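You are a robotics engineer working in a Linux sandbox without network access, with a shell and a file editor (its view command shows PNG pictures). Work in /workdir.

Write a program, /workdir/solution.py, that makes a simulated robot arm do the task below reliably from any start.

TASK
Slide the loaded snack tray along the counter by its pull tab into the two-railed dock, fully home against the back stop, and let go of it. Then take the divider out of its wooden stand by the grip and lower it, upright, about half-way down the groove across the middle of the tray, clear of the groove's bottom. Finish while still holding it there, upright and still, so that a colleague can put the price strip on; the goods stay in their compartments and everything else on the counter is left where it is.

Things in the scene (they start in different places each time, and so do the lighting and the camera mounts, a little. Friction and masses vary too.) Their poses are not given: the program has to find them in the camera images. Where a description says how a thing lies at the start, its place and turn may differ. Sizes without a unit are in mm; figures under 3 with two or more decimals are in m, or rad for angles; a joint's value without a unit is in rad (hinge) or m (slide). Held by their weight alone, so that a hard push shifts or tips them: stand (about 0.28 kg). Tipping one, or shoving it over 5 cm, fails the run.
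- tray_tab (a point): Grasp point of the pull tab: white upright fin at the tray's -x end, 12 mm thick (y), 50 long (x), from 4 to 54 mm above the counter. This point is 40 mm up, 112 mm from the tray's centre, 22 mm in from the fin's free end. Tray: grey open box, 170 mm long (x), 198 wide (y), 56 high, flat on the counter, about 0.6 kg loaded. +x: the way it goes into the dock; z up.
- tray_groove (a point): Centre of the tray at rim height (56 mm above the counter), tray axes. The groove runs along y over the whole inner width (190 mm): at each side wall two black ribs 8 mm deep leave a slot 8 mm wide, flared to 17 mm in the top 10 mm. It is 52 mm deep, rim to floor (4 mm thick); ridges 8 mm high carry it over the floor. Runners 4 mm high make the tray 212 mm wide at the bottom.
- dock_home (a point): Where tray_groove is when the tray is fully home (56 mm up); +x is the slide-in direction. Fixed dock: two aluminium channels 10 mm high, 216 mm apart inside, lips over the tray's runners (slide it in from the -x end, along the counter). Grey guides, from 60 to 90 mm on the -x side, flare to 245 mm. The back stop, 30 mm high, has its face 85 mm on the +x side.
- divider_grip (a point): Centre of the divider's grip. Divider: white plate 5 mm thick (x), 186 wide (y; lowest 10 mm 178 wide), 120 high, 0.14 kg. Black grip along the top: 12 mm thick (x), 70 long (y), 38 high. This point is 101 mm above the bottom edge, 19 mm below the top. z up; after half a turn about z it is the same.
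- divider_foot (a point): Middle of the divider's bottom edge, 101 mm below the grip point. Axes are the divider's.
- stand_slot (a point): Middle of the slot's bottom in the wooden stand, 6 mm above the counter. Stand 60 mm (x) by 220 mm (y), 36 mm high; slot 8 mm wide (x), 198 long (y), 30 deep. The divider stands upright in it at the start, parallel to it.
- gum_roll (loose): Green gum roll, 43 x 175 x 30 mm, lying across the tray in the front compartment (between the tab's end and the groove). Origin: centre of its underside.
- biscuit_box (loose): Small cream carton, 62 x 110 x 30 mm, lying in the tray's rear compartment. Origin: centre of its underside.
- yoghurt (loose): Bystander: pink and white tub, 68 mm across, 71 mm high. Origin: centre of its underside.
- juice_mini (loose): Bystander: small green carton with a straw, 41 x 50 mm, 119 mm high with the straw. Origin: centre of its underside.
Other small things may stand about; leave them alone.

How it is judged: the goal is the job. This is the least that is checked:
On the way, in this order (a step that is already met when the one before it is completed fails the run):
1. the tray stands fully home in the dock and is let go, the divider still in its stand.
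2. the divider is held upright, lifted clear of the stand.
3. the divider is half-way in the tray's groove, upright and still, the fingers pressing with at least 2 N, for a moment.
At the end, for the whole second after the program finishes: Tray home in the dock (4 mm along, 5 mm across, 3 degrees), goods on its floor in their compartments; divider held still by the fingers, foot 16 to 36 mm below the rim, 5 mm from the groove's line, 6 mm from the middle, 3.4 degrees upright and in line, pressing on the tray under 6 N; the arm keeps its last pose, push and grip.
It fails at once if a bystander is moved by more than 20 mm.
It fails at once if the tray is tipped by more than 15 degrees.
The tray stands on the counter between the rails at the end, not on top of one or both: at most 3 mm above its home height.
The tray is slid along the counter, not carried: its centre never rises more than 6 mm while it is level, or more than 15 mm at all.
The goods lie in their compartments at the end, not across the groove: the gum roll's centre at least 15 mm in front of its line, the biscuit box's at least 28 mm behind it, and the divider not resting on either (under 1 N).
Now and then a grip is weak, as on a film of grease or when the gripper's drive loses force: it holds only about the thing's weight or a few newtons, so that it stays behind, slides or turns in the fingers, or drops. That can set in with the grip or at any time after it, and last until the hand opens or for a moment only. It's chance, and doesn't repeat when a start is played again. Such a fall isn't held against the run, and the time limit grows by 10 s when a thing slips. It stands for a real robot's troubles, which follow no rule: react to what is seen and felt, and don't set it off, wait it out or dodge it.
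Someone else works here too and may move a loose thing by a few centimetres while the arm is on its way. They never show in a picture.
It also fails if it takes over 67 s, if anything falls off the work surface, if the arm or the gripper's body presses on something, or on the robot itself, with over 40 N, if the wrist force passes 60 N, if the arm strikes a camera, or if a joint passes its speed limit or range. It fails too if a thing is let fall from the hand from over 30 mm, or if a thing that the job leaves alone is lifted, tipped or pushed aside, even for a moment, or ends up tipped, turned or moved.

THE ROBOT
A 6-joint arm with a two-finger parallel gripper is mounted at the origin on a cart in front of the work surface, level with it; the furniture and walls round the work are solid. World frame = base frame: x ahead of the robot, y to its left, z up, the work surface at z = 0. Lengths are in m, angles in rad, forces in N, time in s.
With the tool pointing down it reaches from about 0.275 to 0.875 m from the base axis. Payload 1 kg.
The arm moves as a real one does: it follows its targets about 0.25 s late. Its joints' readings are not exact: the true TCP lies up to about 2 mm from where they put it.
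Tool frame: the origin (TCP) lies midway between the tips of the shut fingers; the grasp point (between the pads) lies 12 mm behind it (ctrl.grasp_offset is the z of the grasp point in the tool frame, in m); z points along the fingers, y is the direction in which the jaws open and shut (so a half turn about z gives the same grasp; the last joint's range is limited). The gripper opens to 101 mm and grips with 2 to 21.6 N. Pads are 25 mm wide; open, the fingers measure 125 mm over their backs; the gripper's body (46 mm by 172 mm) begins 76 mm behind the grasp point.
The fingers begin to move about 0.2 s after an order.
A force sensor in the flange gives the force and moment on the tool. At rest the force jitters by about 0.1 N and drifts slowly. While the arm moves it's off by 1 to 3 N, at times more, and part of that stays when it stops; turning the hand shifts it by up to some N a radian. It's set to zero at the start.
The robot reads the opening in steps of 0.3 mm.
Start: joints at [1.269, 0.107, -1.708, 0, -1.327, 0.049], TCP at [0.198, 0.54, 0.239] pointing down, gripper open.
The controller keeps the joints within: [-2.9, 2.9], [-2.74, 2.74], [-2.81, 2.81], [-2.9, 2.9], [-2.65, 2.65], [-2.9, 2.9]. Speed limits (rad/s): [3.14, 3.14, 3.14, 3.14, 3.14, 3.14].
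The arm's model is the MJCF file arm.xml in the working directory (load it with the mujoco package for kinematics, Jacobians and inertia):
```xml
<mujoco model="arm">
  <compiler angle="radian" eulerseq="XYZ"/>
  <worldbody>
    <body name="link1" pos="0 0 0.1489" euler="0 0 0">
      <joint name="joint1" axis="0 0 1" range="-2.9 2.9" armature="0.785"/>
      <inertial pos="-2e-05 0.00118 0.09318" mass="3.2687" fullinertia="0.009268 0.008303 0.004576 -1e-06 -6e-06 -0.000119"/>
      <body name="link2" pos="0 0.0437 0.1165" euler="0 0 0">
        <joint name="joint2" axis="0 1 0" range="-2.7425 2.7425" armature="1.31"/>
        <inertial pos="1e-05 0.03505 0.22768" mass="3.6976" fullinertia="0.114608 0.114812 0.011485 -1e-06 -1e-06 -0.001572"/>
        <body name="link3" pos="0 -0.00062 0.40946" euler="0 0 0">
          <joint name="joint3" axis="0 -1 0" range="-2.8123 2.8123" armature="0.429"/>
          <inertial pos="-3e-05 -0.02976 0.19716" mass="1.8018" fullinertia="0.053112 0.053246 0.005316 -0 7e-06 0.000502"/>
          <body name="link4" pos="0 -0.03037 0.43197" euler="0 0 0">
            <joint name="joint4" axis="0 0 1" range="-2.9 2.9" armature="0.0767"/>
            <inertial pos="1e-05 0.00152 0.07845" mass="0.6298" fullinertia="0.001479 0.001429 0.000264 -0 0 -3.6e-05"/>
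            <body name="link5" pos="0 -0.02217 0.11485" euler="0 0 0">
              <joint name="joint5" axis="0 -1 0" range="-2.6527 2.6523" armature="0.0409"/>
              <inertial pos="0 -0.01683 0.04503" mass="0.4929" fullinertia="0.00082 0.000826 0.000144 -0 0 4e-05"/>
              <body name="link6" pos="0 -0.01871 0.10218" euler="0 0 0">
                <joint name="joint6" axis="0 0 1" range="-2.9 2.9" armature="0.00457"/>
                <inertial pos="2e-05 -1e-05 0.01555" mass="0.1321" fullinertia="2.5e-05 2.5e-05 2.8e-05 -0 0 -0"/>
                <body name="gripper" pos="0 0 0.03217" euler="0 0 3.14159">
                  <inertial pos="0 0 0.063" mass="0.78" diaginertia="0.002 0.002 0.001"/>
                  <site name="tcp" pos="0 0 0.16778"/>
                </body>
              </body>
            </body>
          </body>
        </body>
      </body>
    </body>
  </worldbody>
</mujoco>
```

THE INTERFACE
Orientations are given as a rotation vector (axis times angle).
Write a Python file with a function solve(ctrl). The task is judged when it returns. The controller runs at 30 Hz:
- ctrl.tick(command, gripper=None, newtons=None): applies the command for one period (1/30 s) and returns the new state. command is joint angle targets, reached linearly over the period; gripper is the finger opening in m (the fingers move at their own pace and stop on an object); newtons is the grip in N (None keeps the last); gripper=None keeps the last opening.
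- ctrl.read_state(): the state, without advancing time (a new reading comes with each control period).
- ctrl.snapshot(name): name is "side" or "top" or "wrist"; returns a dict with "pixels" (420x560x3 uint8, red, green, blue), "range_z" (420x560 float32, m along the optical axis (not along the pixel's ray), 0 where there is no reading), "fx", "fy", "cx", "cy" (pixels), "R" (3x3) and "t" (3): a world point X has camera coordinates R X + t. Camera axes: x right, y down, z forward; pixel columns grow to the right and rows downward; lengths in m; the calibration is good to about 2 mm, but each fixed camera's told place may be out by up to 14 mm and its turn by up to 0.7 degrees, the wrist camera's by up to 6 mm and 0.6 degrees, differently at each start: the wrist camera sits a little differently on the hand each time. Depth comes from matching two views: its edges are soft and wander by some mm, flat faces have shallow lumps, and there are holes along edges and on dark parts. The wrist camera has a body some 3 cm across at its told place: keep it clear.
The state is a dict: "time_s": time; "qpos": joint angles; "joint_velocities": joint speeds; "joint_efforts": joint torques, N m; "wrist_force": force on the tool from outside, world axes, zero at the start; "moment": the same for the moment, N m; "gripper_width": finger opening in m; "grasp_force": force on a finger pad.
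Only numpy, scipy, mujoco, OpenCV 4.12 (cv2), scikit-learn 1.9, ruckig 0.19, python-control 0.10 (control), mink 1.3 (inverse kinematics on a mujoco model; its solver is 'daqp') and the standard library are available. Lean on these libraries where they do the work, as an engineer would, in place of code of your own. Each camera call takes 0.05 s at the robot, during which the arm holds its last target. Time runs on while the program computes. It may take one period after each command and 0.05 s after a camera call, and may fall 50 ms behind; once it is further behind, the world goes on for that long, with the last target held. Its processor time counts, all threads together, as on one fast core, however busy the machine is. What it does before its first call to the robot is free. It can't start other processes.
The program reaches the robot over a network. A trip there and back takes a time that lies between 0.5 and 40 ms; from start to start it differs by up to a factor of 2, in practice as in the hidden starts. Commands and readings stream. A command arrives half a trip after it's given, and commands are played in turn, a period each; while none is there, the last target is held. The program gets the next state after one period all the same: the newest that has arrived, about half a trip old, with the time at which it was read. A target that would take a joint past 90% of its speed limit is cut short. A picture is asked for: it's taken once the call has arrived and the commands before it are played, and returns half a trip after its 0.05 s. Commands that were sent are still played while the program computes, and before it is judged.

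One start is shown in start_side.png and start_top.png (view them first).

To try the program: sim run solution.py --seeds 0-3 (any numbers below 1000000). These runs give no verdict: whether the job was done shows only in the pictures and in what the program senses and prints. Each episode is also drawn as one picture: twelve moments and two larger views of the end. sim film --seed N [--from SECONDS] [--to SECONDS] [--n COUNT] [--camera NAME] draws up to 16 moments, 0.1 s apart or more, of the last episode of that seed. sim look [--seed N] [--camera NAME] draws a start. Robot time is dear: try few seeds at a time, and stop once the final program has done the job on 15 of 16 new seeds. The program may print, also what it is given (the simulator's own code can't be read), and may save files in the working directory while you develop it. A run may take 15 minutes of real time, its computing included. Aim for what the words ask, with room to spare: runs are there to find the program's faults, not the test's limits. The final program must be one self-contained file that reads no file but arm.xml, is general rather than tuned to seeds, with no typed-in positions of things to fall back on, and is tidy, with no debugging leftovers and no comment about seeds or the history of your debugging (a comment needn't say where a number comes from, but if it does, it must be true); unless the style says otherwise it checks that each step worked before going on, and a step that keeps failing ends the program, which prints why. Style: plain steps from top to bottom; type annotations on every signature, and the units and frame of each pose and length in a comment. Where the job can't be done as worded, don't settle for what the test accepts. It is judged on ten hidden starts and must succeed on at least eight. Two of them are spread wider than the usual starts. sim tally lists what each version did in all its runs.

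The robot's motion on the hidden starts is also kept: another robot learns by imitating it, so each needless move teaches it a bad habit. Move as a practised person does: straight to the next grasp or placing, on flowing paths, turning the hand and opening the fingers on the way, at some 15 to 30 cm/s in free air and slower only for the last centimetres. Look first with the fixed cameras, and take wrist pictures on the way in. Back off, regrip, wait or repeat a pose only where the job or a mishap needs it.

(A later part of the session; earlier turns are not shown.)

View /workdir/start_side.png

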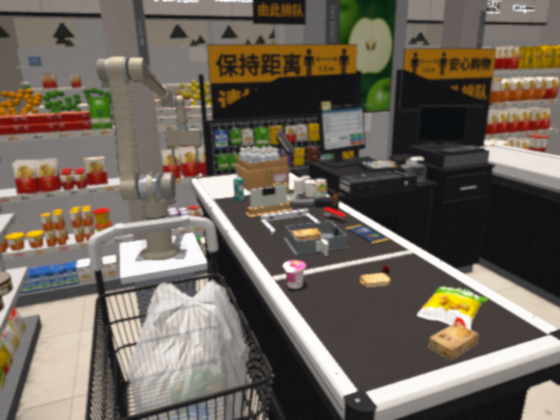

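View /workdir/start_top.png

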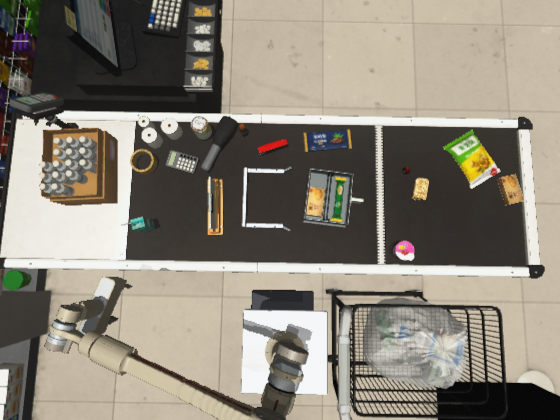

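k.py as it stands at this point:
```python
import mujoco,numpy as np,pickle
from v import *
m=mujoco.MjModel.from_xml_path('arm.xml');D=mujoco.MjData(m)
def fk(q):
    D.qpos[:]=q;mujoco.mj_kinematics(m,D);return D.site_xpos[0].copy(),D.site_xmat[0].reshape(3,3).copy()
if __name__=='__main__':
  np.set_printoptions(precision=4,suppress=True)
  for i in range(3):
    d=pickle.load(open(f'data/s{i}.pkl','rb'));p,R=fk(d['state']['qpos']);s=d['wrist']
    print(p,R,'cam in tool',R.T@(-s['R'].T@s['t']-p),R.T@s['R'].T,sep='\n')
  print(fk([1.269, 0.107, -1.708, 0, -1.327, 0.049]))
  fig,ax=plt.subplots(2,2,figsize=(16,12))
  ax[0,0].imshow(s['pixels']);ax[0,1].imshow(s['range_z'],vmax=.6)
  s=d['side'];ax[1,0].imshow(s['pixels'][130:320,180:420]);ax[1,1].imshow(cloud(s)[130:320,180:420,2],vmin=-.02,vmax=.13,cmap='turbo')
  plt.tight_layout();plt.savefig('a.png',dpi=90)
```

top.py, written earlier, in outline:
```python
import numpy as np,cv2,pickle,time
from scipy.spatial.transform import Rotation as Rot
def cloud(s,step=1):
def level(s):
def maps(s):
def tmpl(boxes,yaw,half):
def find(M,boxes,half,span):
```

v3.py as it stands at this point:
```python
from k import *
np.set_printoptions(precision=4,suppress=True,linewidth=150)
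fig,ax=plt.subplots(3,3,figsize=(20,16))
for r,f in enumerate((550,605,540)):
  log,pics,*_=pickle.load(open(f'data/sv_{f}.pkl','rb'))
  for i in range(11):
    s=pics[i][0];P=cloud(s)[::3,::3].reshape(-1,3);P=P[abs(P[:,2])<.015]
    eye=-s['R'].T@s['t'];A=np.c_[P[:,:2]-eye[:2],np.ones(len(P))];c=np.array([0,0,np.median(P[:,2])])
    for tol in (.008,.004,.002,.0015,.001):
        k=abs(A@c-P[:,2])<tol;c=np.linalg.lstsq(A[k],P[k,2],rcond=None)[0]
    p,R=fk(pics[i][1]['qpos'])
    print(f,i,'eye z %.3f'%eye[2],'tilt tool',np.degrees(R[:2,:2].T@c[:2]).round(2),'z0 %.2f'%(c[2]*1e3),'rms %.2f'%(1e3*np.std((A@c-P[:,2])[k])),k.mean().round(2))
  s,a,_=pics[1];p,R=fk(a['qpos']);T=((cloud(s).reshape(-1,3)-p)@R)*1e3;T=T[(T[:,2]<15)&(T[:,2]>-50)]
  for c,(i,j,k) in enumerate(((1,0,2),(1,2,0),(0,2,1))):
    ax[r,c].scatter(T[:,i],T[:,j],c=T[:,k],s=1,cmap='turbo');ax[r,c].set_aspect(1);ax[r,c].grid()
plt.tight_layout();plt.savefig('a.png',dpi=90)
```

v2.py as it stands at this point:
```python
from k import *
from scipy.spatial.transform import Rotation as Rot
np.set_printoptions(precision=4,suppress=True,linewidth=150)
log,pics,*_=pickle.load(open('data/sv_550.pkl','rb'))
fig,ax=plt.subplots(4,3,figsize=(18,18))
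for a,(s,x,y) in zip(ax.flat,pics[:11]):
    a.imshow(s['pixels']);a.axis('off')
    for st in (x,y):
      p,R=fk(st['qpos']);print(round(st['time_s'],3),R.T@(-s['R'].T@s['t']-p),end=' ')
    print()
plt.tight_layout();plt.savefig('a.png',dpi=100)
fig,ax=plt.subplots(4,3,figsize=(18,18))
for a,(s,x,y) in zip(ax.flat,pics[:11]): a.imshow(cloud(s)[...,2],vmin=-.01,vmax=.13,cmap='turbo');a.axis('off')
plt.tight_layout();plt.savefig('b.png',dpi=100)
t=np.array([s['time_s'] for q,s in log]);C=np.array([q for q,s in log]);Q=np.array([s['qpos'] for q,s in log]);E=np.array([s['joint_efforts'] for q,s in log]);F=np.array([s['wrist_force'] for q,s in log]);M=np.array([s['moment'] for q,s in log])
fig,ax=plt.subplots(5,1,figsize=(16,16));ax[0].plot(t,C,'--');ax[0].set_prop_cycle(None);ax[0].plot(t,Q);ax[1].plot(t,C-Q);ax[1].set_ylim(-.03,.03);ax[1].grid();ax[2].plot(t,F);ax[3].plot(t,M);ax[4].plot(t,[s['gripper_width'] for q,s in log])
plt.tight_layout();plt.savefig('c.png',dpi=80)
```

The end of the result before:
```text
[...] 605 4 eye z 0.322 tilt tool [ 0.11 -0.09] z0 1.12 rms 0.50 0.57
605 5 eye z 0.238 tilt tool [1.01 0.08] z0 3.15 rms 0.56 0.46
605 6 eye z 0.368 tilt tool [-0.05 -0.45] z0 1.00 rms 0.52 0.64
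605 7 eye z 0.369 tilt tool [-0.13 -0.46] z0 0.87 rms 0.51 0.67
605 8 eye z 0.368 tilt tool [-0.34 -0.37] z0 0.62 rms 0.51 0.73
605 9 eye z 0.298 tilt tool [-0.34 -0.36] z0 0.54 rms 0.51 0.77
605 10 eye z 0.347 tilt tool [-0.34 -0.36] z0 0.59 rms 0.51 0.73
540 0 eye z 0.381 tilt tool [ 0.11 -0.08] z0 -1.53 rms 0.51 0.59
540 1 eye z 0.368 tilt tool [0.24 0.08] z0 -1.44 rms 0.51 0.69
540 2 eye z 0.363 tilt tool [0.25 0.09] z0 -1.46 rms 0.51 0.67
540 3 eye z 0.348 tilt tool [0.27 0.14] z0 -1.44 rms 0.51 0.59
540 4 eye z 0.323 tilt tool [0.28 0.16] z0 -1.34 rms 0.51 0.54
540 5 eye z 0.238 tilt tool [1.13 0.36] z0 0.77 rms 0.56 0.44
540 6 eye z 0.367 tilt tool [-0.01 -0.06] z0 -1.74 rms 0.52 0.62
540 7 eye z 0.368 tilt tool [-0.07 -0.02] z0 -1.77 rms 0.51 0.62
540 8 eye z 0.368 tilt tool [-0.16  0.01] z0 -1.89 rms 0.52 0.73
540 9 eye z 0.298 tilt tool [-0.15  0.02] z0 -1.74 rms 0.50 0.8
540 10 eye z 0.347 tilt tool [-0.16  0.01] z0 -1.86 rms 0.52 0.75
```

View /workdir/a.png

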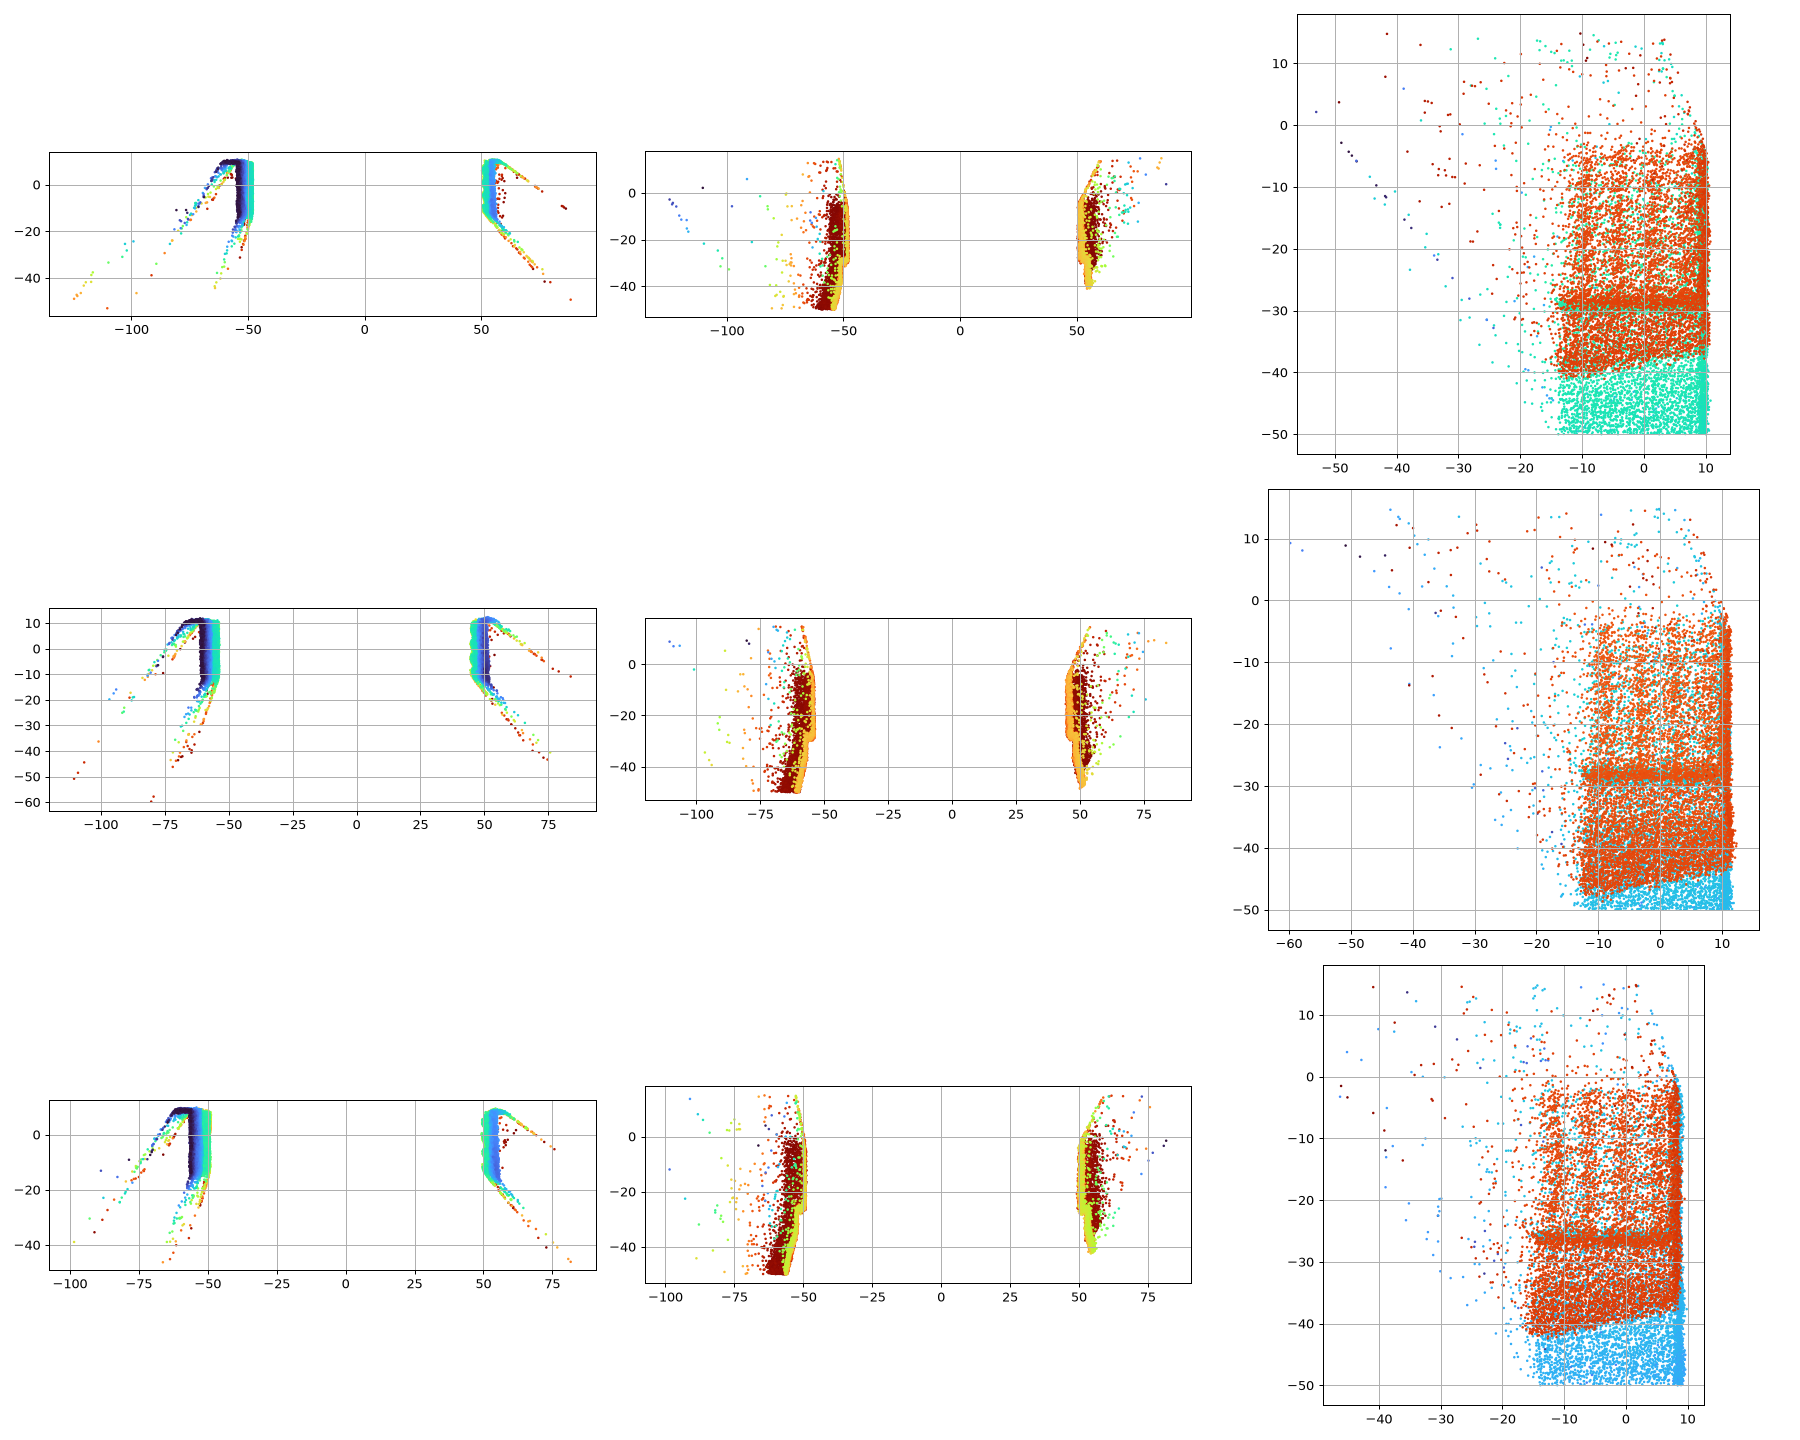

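```bash
cd /workdir; cat > fit.py <<'E'
from k import fk,plt
from top import *
np.set_printoptions(precision=2,suppress=True,linewidth=150)
CR=None
def mount(s,q):
    p,R=fk(q);return R.T@s['R'].T, R.T@(-s['R'].T@s['t']-p)
def campts(s,step):
    v,u=np.mgrid[:420:step,:560:step]; z=s['range_z'][::step,::step]
    return np.stack([(u-s['cx'])/s['fx']*z,(v-s['cy'])/s['fy']*z,z],-1)[z>0]
def calib(s,Rm,tm):
    T=campts(s,1)@Rm.T+tm;T=T[(T[:,2]>-.022)&(T[:,2]<-.008)&(abs(T[:,0])<.03)&(abs(T[:,1])<.08)]
    o=[]
    for sg in(-1,1):
        F=T[T[:,1]*sg>0];xf=np.percentile(F[:,0],90);y=np.median(F[(F[:,0]<xf-.004)&(F[:,0]>xf-.02),1])
        x=np.median(F[((F[:,1]-y)*sg>.002)&(F[:,0]>xf-.002),0]);o.append((x,y))
    return np.array(o)
def faces(boxes,eye):
    L=[];U=[]
    for b in boxes:
        lo,hi=np.array(b[0::2]),np.array(b[1::2])
        for a in range(3):
            if eye[a]>hi[a]: l=lo.copy();l[a]=hi[a];L.append(l);U.append(hi)
            elif eye[a]<lo[a]: h=hi.copy();h[a]=lo[a];L.append(lo);U.append(h)
    return np.array(L),np.array(U)
def Rz(a): return Rot.from_rotvec([0,0,a]).as_matrix()
def icp(P,eye,boxes,x,gates=(.02,.012,.008,.005,.004,.003,.003,.003,.003,.003)):
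    x=np.array(x,float)
    for g in gates:
        R=Rz(x[2]);t=np.r_[x[:2],0];Q=(P-t)@R;L,U=faces(boxes,(eye-t)@R)
        E=Q[:,None]-np.clip(Q[:,None],L,U);d=(E*E).sum(2);i=d.argmin(1);e=E[np.arange(len(Q)),i];d=np.linalg.norm(e,axis=1)+1e-9
        n=e/d[:,None];w=np.clip(1-(d/g)**2,0,1)
        J=np.c_[n[:,:2],Q[:,0]*n[:,1]-Q[:,1]*n[:,0]]*w[:,None]
        s=np.linalg.solve(J.T@J+np.diag([1,1,.01]),J.T@(d*w));x[:2]+=R[:2,:2]@s[:2];x[2]+=s[2]
    return x,(d<.003).mean(),Q
TR=[(-.085,.085,-.099,-.095,0,.056),(-.085,.085,.095,.099,0,.056),(-.085,-.081,-.099,.099,0,.056),(.081,.085,-.099,.099,0,.056),(-.134,-.085,-.006,.006,.004,.054)]
DK=[(.085,.097,-.118,.118,0,.03),(-.06,.085,.102,.114,0,.01),(-.06,.085,-.114,-.102,0,.01)]
DV=[(-.0025,.0025,-.093,.093,.006,.126),(-.006,.006,-.035,.035,.088,.126)]
def world(s,Rm,tm,off,step=2):
    Rc=s['R'].T;eye=-Rc@s['t'];R=Rc@Rm.T;p=eye-R@tm
    P=campts(s,step)@Rc.T+eye-R@off;eye=eye-R@off
    G=P[::5];G=G[abs(G[:,2])<.012];A=np.c_[G[:,:2]-p[:2],np.ones(len(G))];c=np.array([0,0,np.percentile(G[:,2],35)])
    for tol in (.004,.002,.0015,.0015):
        k=abs(A@c-G[:,2])<tol;c=np.linalg.lstsq(A[k],G[k,2],rcond=None)[0]
    Q=Rot.from_rotvec([-c[1],c[0],0]).as_matrix();f=lambda X:(X-p)@Q.T+p-[0,0,c[2]]
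    return f(P),f(eye)
if __name__=='__main__':
  fig,ax=plt.subplots(3,3,figsize=(20,16))
  for f in (550,605,540):
    log,pics,tr,dk,dv=pickle.load(open(f'data/sv_{f}.pkl','rb'))
    Rm,tm=mount(pics[1][0],pics[1][2]['qpos'])
    for i in (0,1,3,8): o=calib(pics[i][0],Rm,tm);print(i,(o*1e3).ravel(),o.mean(0)*1e3,'yaw',np.degrees((o[1,0]-o[0,0])/(o[1,1]-o[0,1])))
    o=calib(pics[1][0],Rm,tm).mean(0);off=np.r_[o[0]-.011,o[1],0]
    for r,(nm,B,x0,zl,zh,ids) in enumerate((('tray',TR,tr,.038,.065,(2,3,4,5,6,7)),('dock',DK,dk,.006,.035,(1,2,6,7)),('div',DV,dv,.045,.14,(8,9,10)))):
      for i in ids:
        P,eye=world(pics[i][0],Rm,tm,off);Q=(P-[x0[1],x0[2],0])@Rz(x0[3])
        k=(abs(Q[:,0]+(.02 if r==0 else -.02 if r==1 else 0))<(.14,.1,.04)[r])&(abs(Q[:,1])<.135);S=P[k&(P[:,2]>zl)&(P[:,2]<zh)];S=S[::len(S)//1500+1]
        t=time.time();x,fr,_=icp(S,eye,B,x0[1:]);print(f,nm,i,x[:2]*1e3,np.degrees(x[2]).round(2),fr.round(2),len(S),round(time.time()-t,3))
        if f==550 and i==(3,1,9)[r]:
          Q=((P[k]-[x[0],x[1],0])@Rz(x[2]))*1e3;Q=Q[(Q[:,2]>2)&(Q[:,2]<135)]
          for c,(a,b,e) in enumerate(((1,0,2),(1,2,0),(0,2,1))):
            ax[r,c].scatter(Q[:,a],Q[:,b],c=Q[:,e],s=1,cmap='turbo');ax[r,c].grid();ax[r,c].locator_params(nbins=16)
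  plt.tight_layout();plt.savefig('a.png',dpi=95)
E
python fit.py
python - <<'E'
from k import *
log,pics,*_=pickle.load(open('data/sv_550.pkl','rb'))
t=np.array([s['time_s'] for q,s in log]);C=np.array([fk(q)[0] for q,s in log]);V=np.array([s['joint_velocities'] for q,s in log]);Q=np.array([q for q,s in log])
fig,ax=plt.subplots(2,figsize=(14,8));ax[0].plot(t,V[:,0],'.-');ax[0].plot(t[1:],np.diff(Q[:,0])*30,'.-');ax[0].set_xlim(0,6);ax[1].plot(t,V[:,0],'.-');ax[1].plot(t[1:],np.diff(Q[:,0])*30,'.-');ax[1].set_xlim(8.5,14.5);plt.savefig('b.png')
E
```

View /workdir/a.png

View /workdir/b.png

```text
0 [  9.78 -48.36   9.88  51.65] [9.83 1.65] yaw 0.05531251346202229
1 [  9.68 -48.28   9.95  51.75] [9.82 1.73] yaw 0.15299510640695557
3 [  9.68 -18.65   9.96  21.77] [9.82 1.56] yaw 0.40564487602080807
8 [  9.79 -18.43   9.96  21.73] [9.88 1.65] yaw 0.24198391855612286
550 tray 2 [ 539.93 -198.76] 83.54 0.81 783 0.005
550 tray 3 [ 540.47 -198.67] 83.66 0.86 1043 0.006
550 tray 4 [ 540.6  -198.81] 83.61 0.89 1458 0.008
550 tray 5 [ 540.81 -199.03] 83.6 0.93 1208 0.007
550 tray 6 [ 539.68 -196.95] 83.55 0.87 1334 0.011
550 tray 7 [ 538.89 -197.  ] 83.61 0.81 876 0.006
550 dock 1 [590.85   6.43] 80.48 0.91 1105 0.005
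550 dock 2 [590.13   0.48] 80.39 0.92 950 0.004
550 dock 6 [587.72  -9.38] 81.75 0.92 1195 0.006
550 dock 7 [589.18   8.03] 80.53 0.92 1238 0.005
550 div 8 [487.6  323.08] 87.25 0.89 1495 0.005
550 div 9 [491.52 323.01] 87.13 0.92 1388 0.004
550 div 10 [491.86 322.85] 87.17 0.92 1441 0.005
0 [ 10.68 -54.2   10.86  45.8 ] [10.77 -4.2 ] yaw 0.10587188843262633
1 [ 10.63 -54.25  10.92  45.81] [10.78 -4.22] yaw 0.16250815238752137
3 [   nan -33.29  10.9   15.73] [  nan -8.78] yaw nan
8 [ 10.7  -24.53  10.81  15.73] [10.75 -4.4 ] yaw 0.15676468139161984
605 tray 2 [ 608.96 -136.05] 97.21 0.81 1047 0.006
605 tray 3 [ 609.94 -135.78] 97.4 0.88 1031 0.006
605 tray 4 [ 609.97 -135.98] 97.37 0.89 1447 0.008
605 tray 5 [ 610.17 -136.03] 97.39 0.94 1496 0.008
605 tray 6 [ 608.3  -134.44] 97.33 0.88 1408 0.009
605 tray 7 [ 607.58 -134.58] 97.3 0.82 863 0.005
605 dock 1 [572.17  86.72] 98.68 0.91 1065 0.004
605 dock 2 [572.42  85.93] 99.04 0.94 962 0.004
605 dock 6 [571.69  83.29] 99.25 0.93 931 0.004
605 dock 7 [570.89  87.9 ] 98.69 0.9 1161 0.005
605 div 8 [492.59 423.91] 81.78 0.89 808 0.003
605 div 9 [492.57 424.13] 81.7 0.93 1081 0.003
605 div 10 [493.29 424.14] 81.52 0.94 754 0.003
0 [  8.55 -49.46   8.25  50.82] [8.4  0.68] yaw -0.17684603221196685
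1 [  8.44 -49.55   8.28  50.83] [8.36 0.64] yaw -0.09166475330597061
3 [  8.59 -19.78   8.19  20.73] [8.39 0.48] yaw -0.5653460489260167
8 [   nan -27.65   8.35  20.67] [  nan -3.49] yaw nan
540 tray 2 [529.2  -75.81] 75.32 0.8 1281 0.008
540 tray 3 [530.95 -75.78] 75.46 0.86 1035 0.006
540 tray 4 [531.15 -75.82] 75.42 0.89 1428 0.008
540 tray 5 [532.26 -76.07] 75.28 0.95 1262 0.007
540 tray 6 [529.98 -74.04] 75.37 0.88 1282 0.007
540 tray 7 [528.36 -74.36] 75.44 0.84 892 0.006
540 dock 1 [569.65 137.88] 81.37 0.89 1104 0.004
540 dock 2 [569.38 132.33] 81.07 0.92 932 0.003
540 dock 6 [568.69 124.4 ] 82.52 0.89 1105 0.005
540 dock 7 [569.72 139.43] 81.46 0.92 1209 0.005
540 div 8 [536.45 404.68] 78.78 0.87 761 0.003
540 div 9 [537.76 404.64] 78.62 0.92 1387 0.004
540 div 10 [534.42 405.04] 78.76 0.91 793 0.003
numpy/_core/fromnumeric.py:3860: RuntimeWarning: Mean of empty slice.
  return _methods._mean(a, axis=axis, dtype=dtype,
numpy/_core/_methods.py:144: RuntimeWarning: invalid value encountered in scalar divide
  ret = ret.dtype.type(ret / rcount)
```

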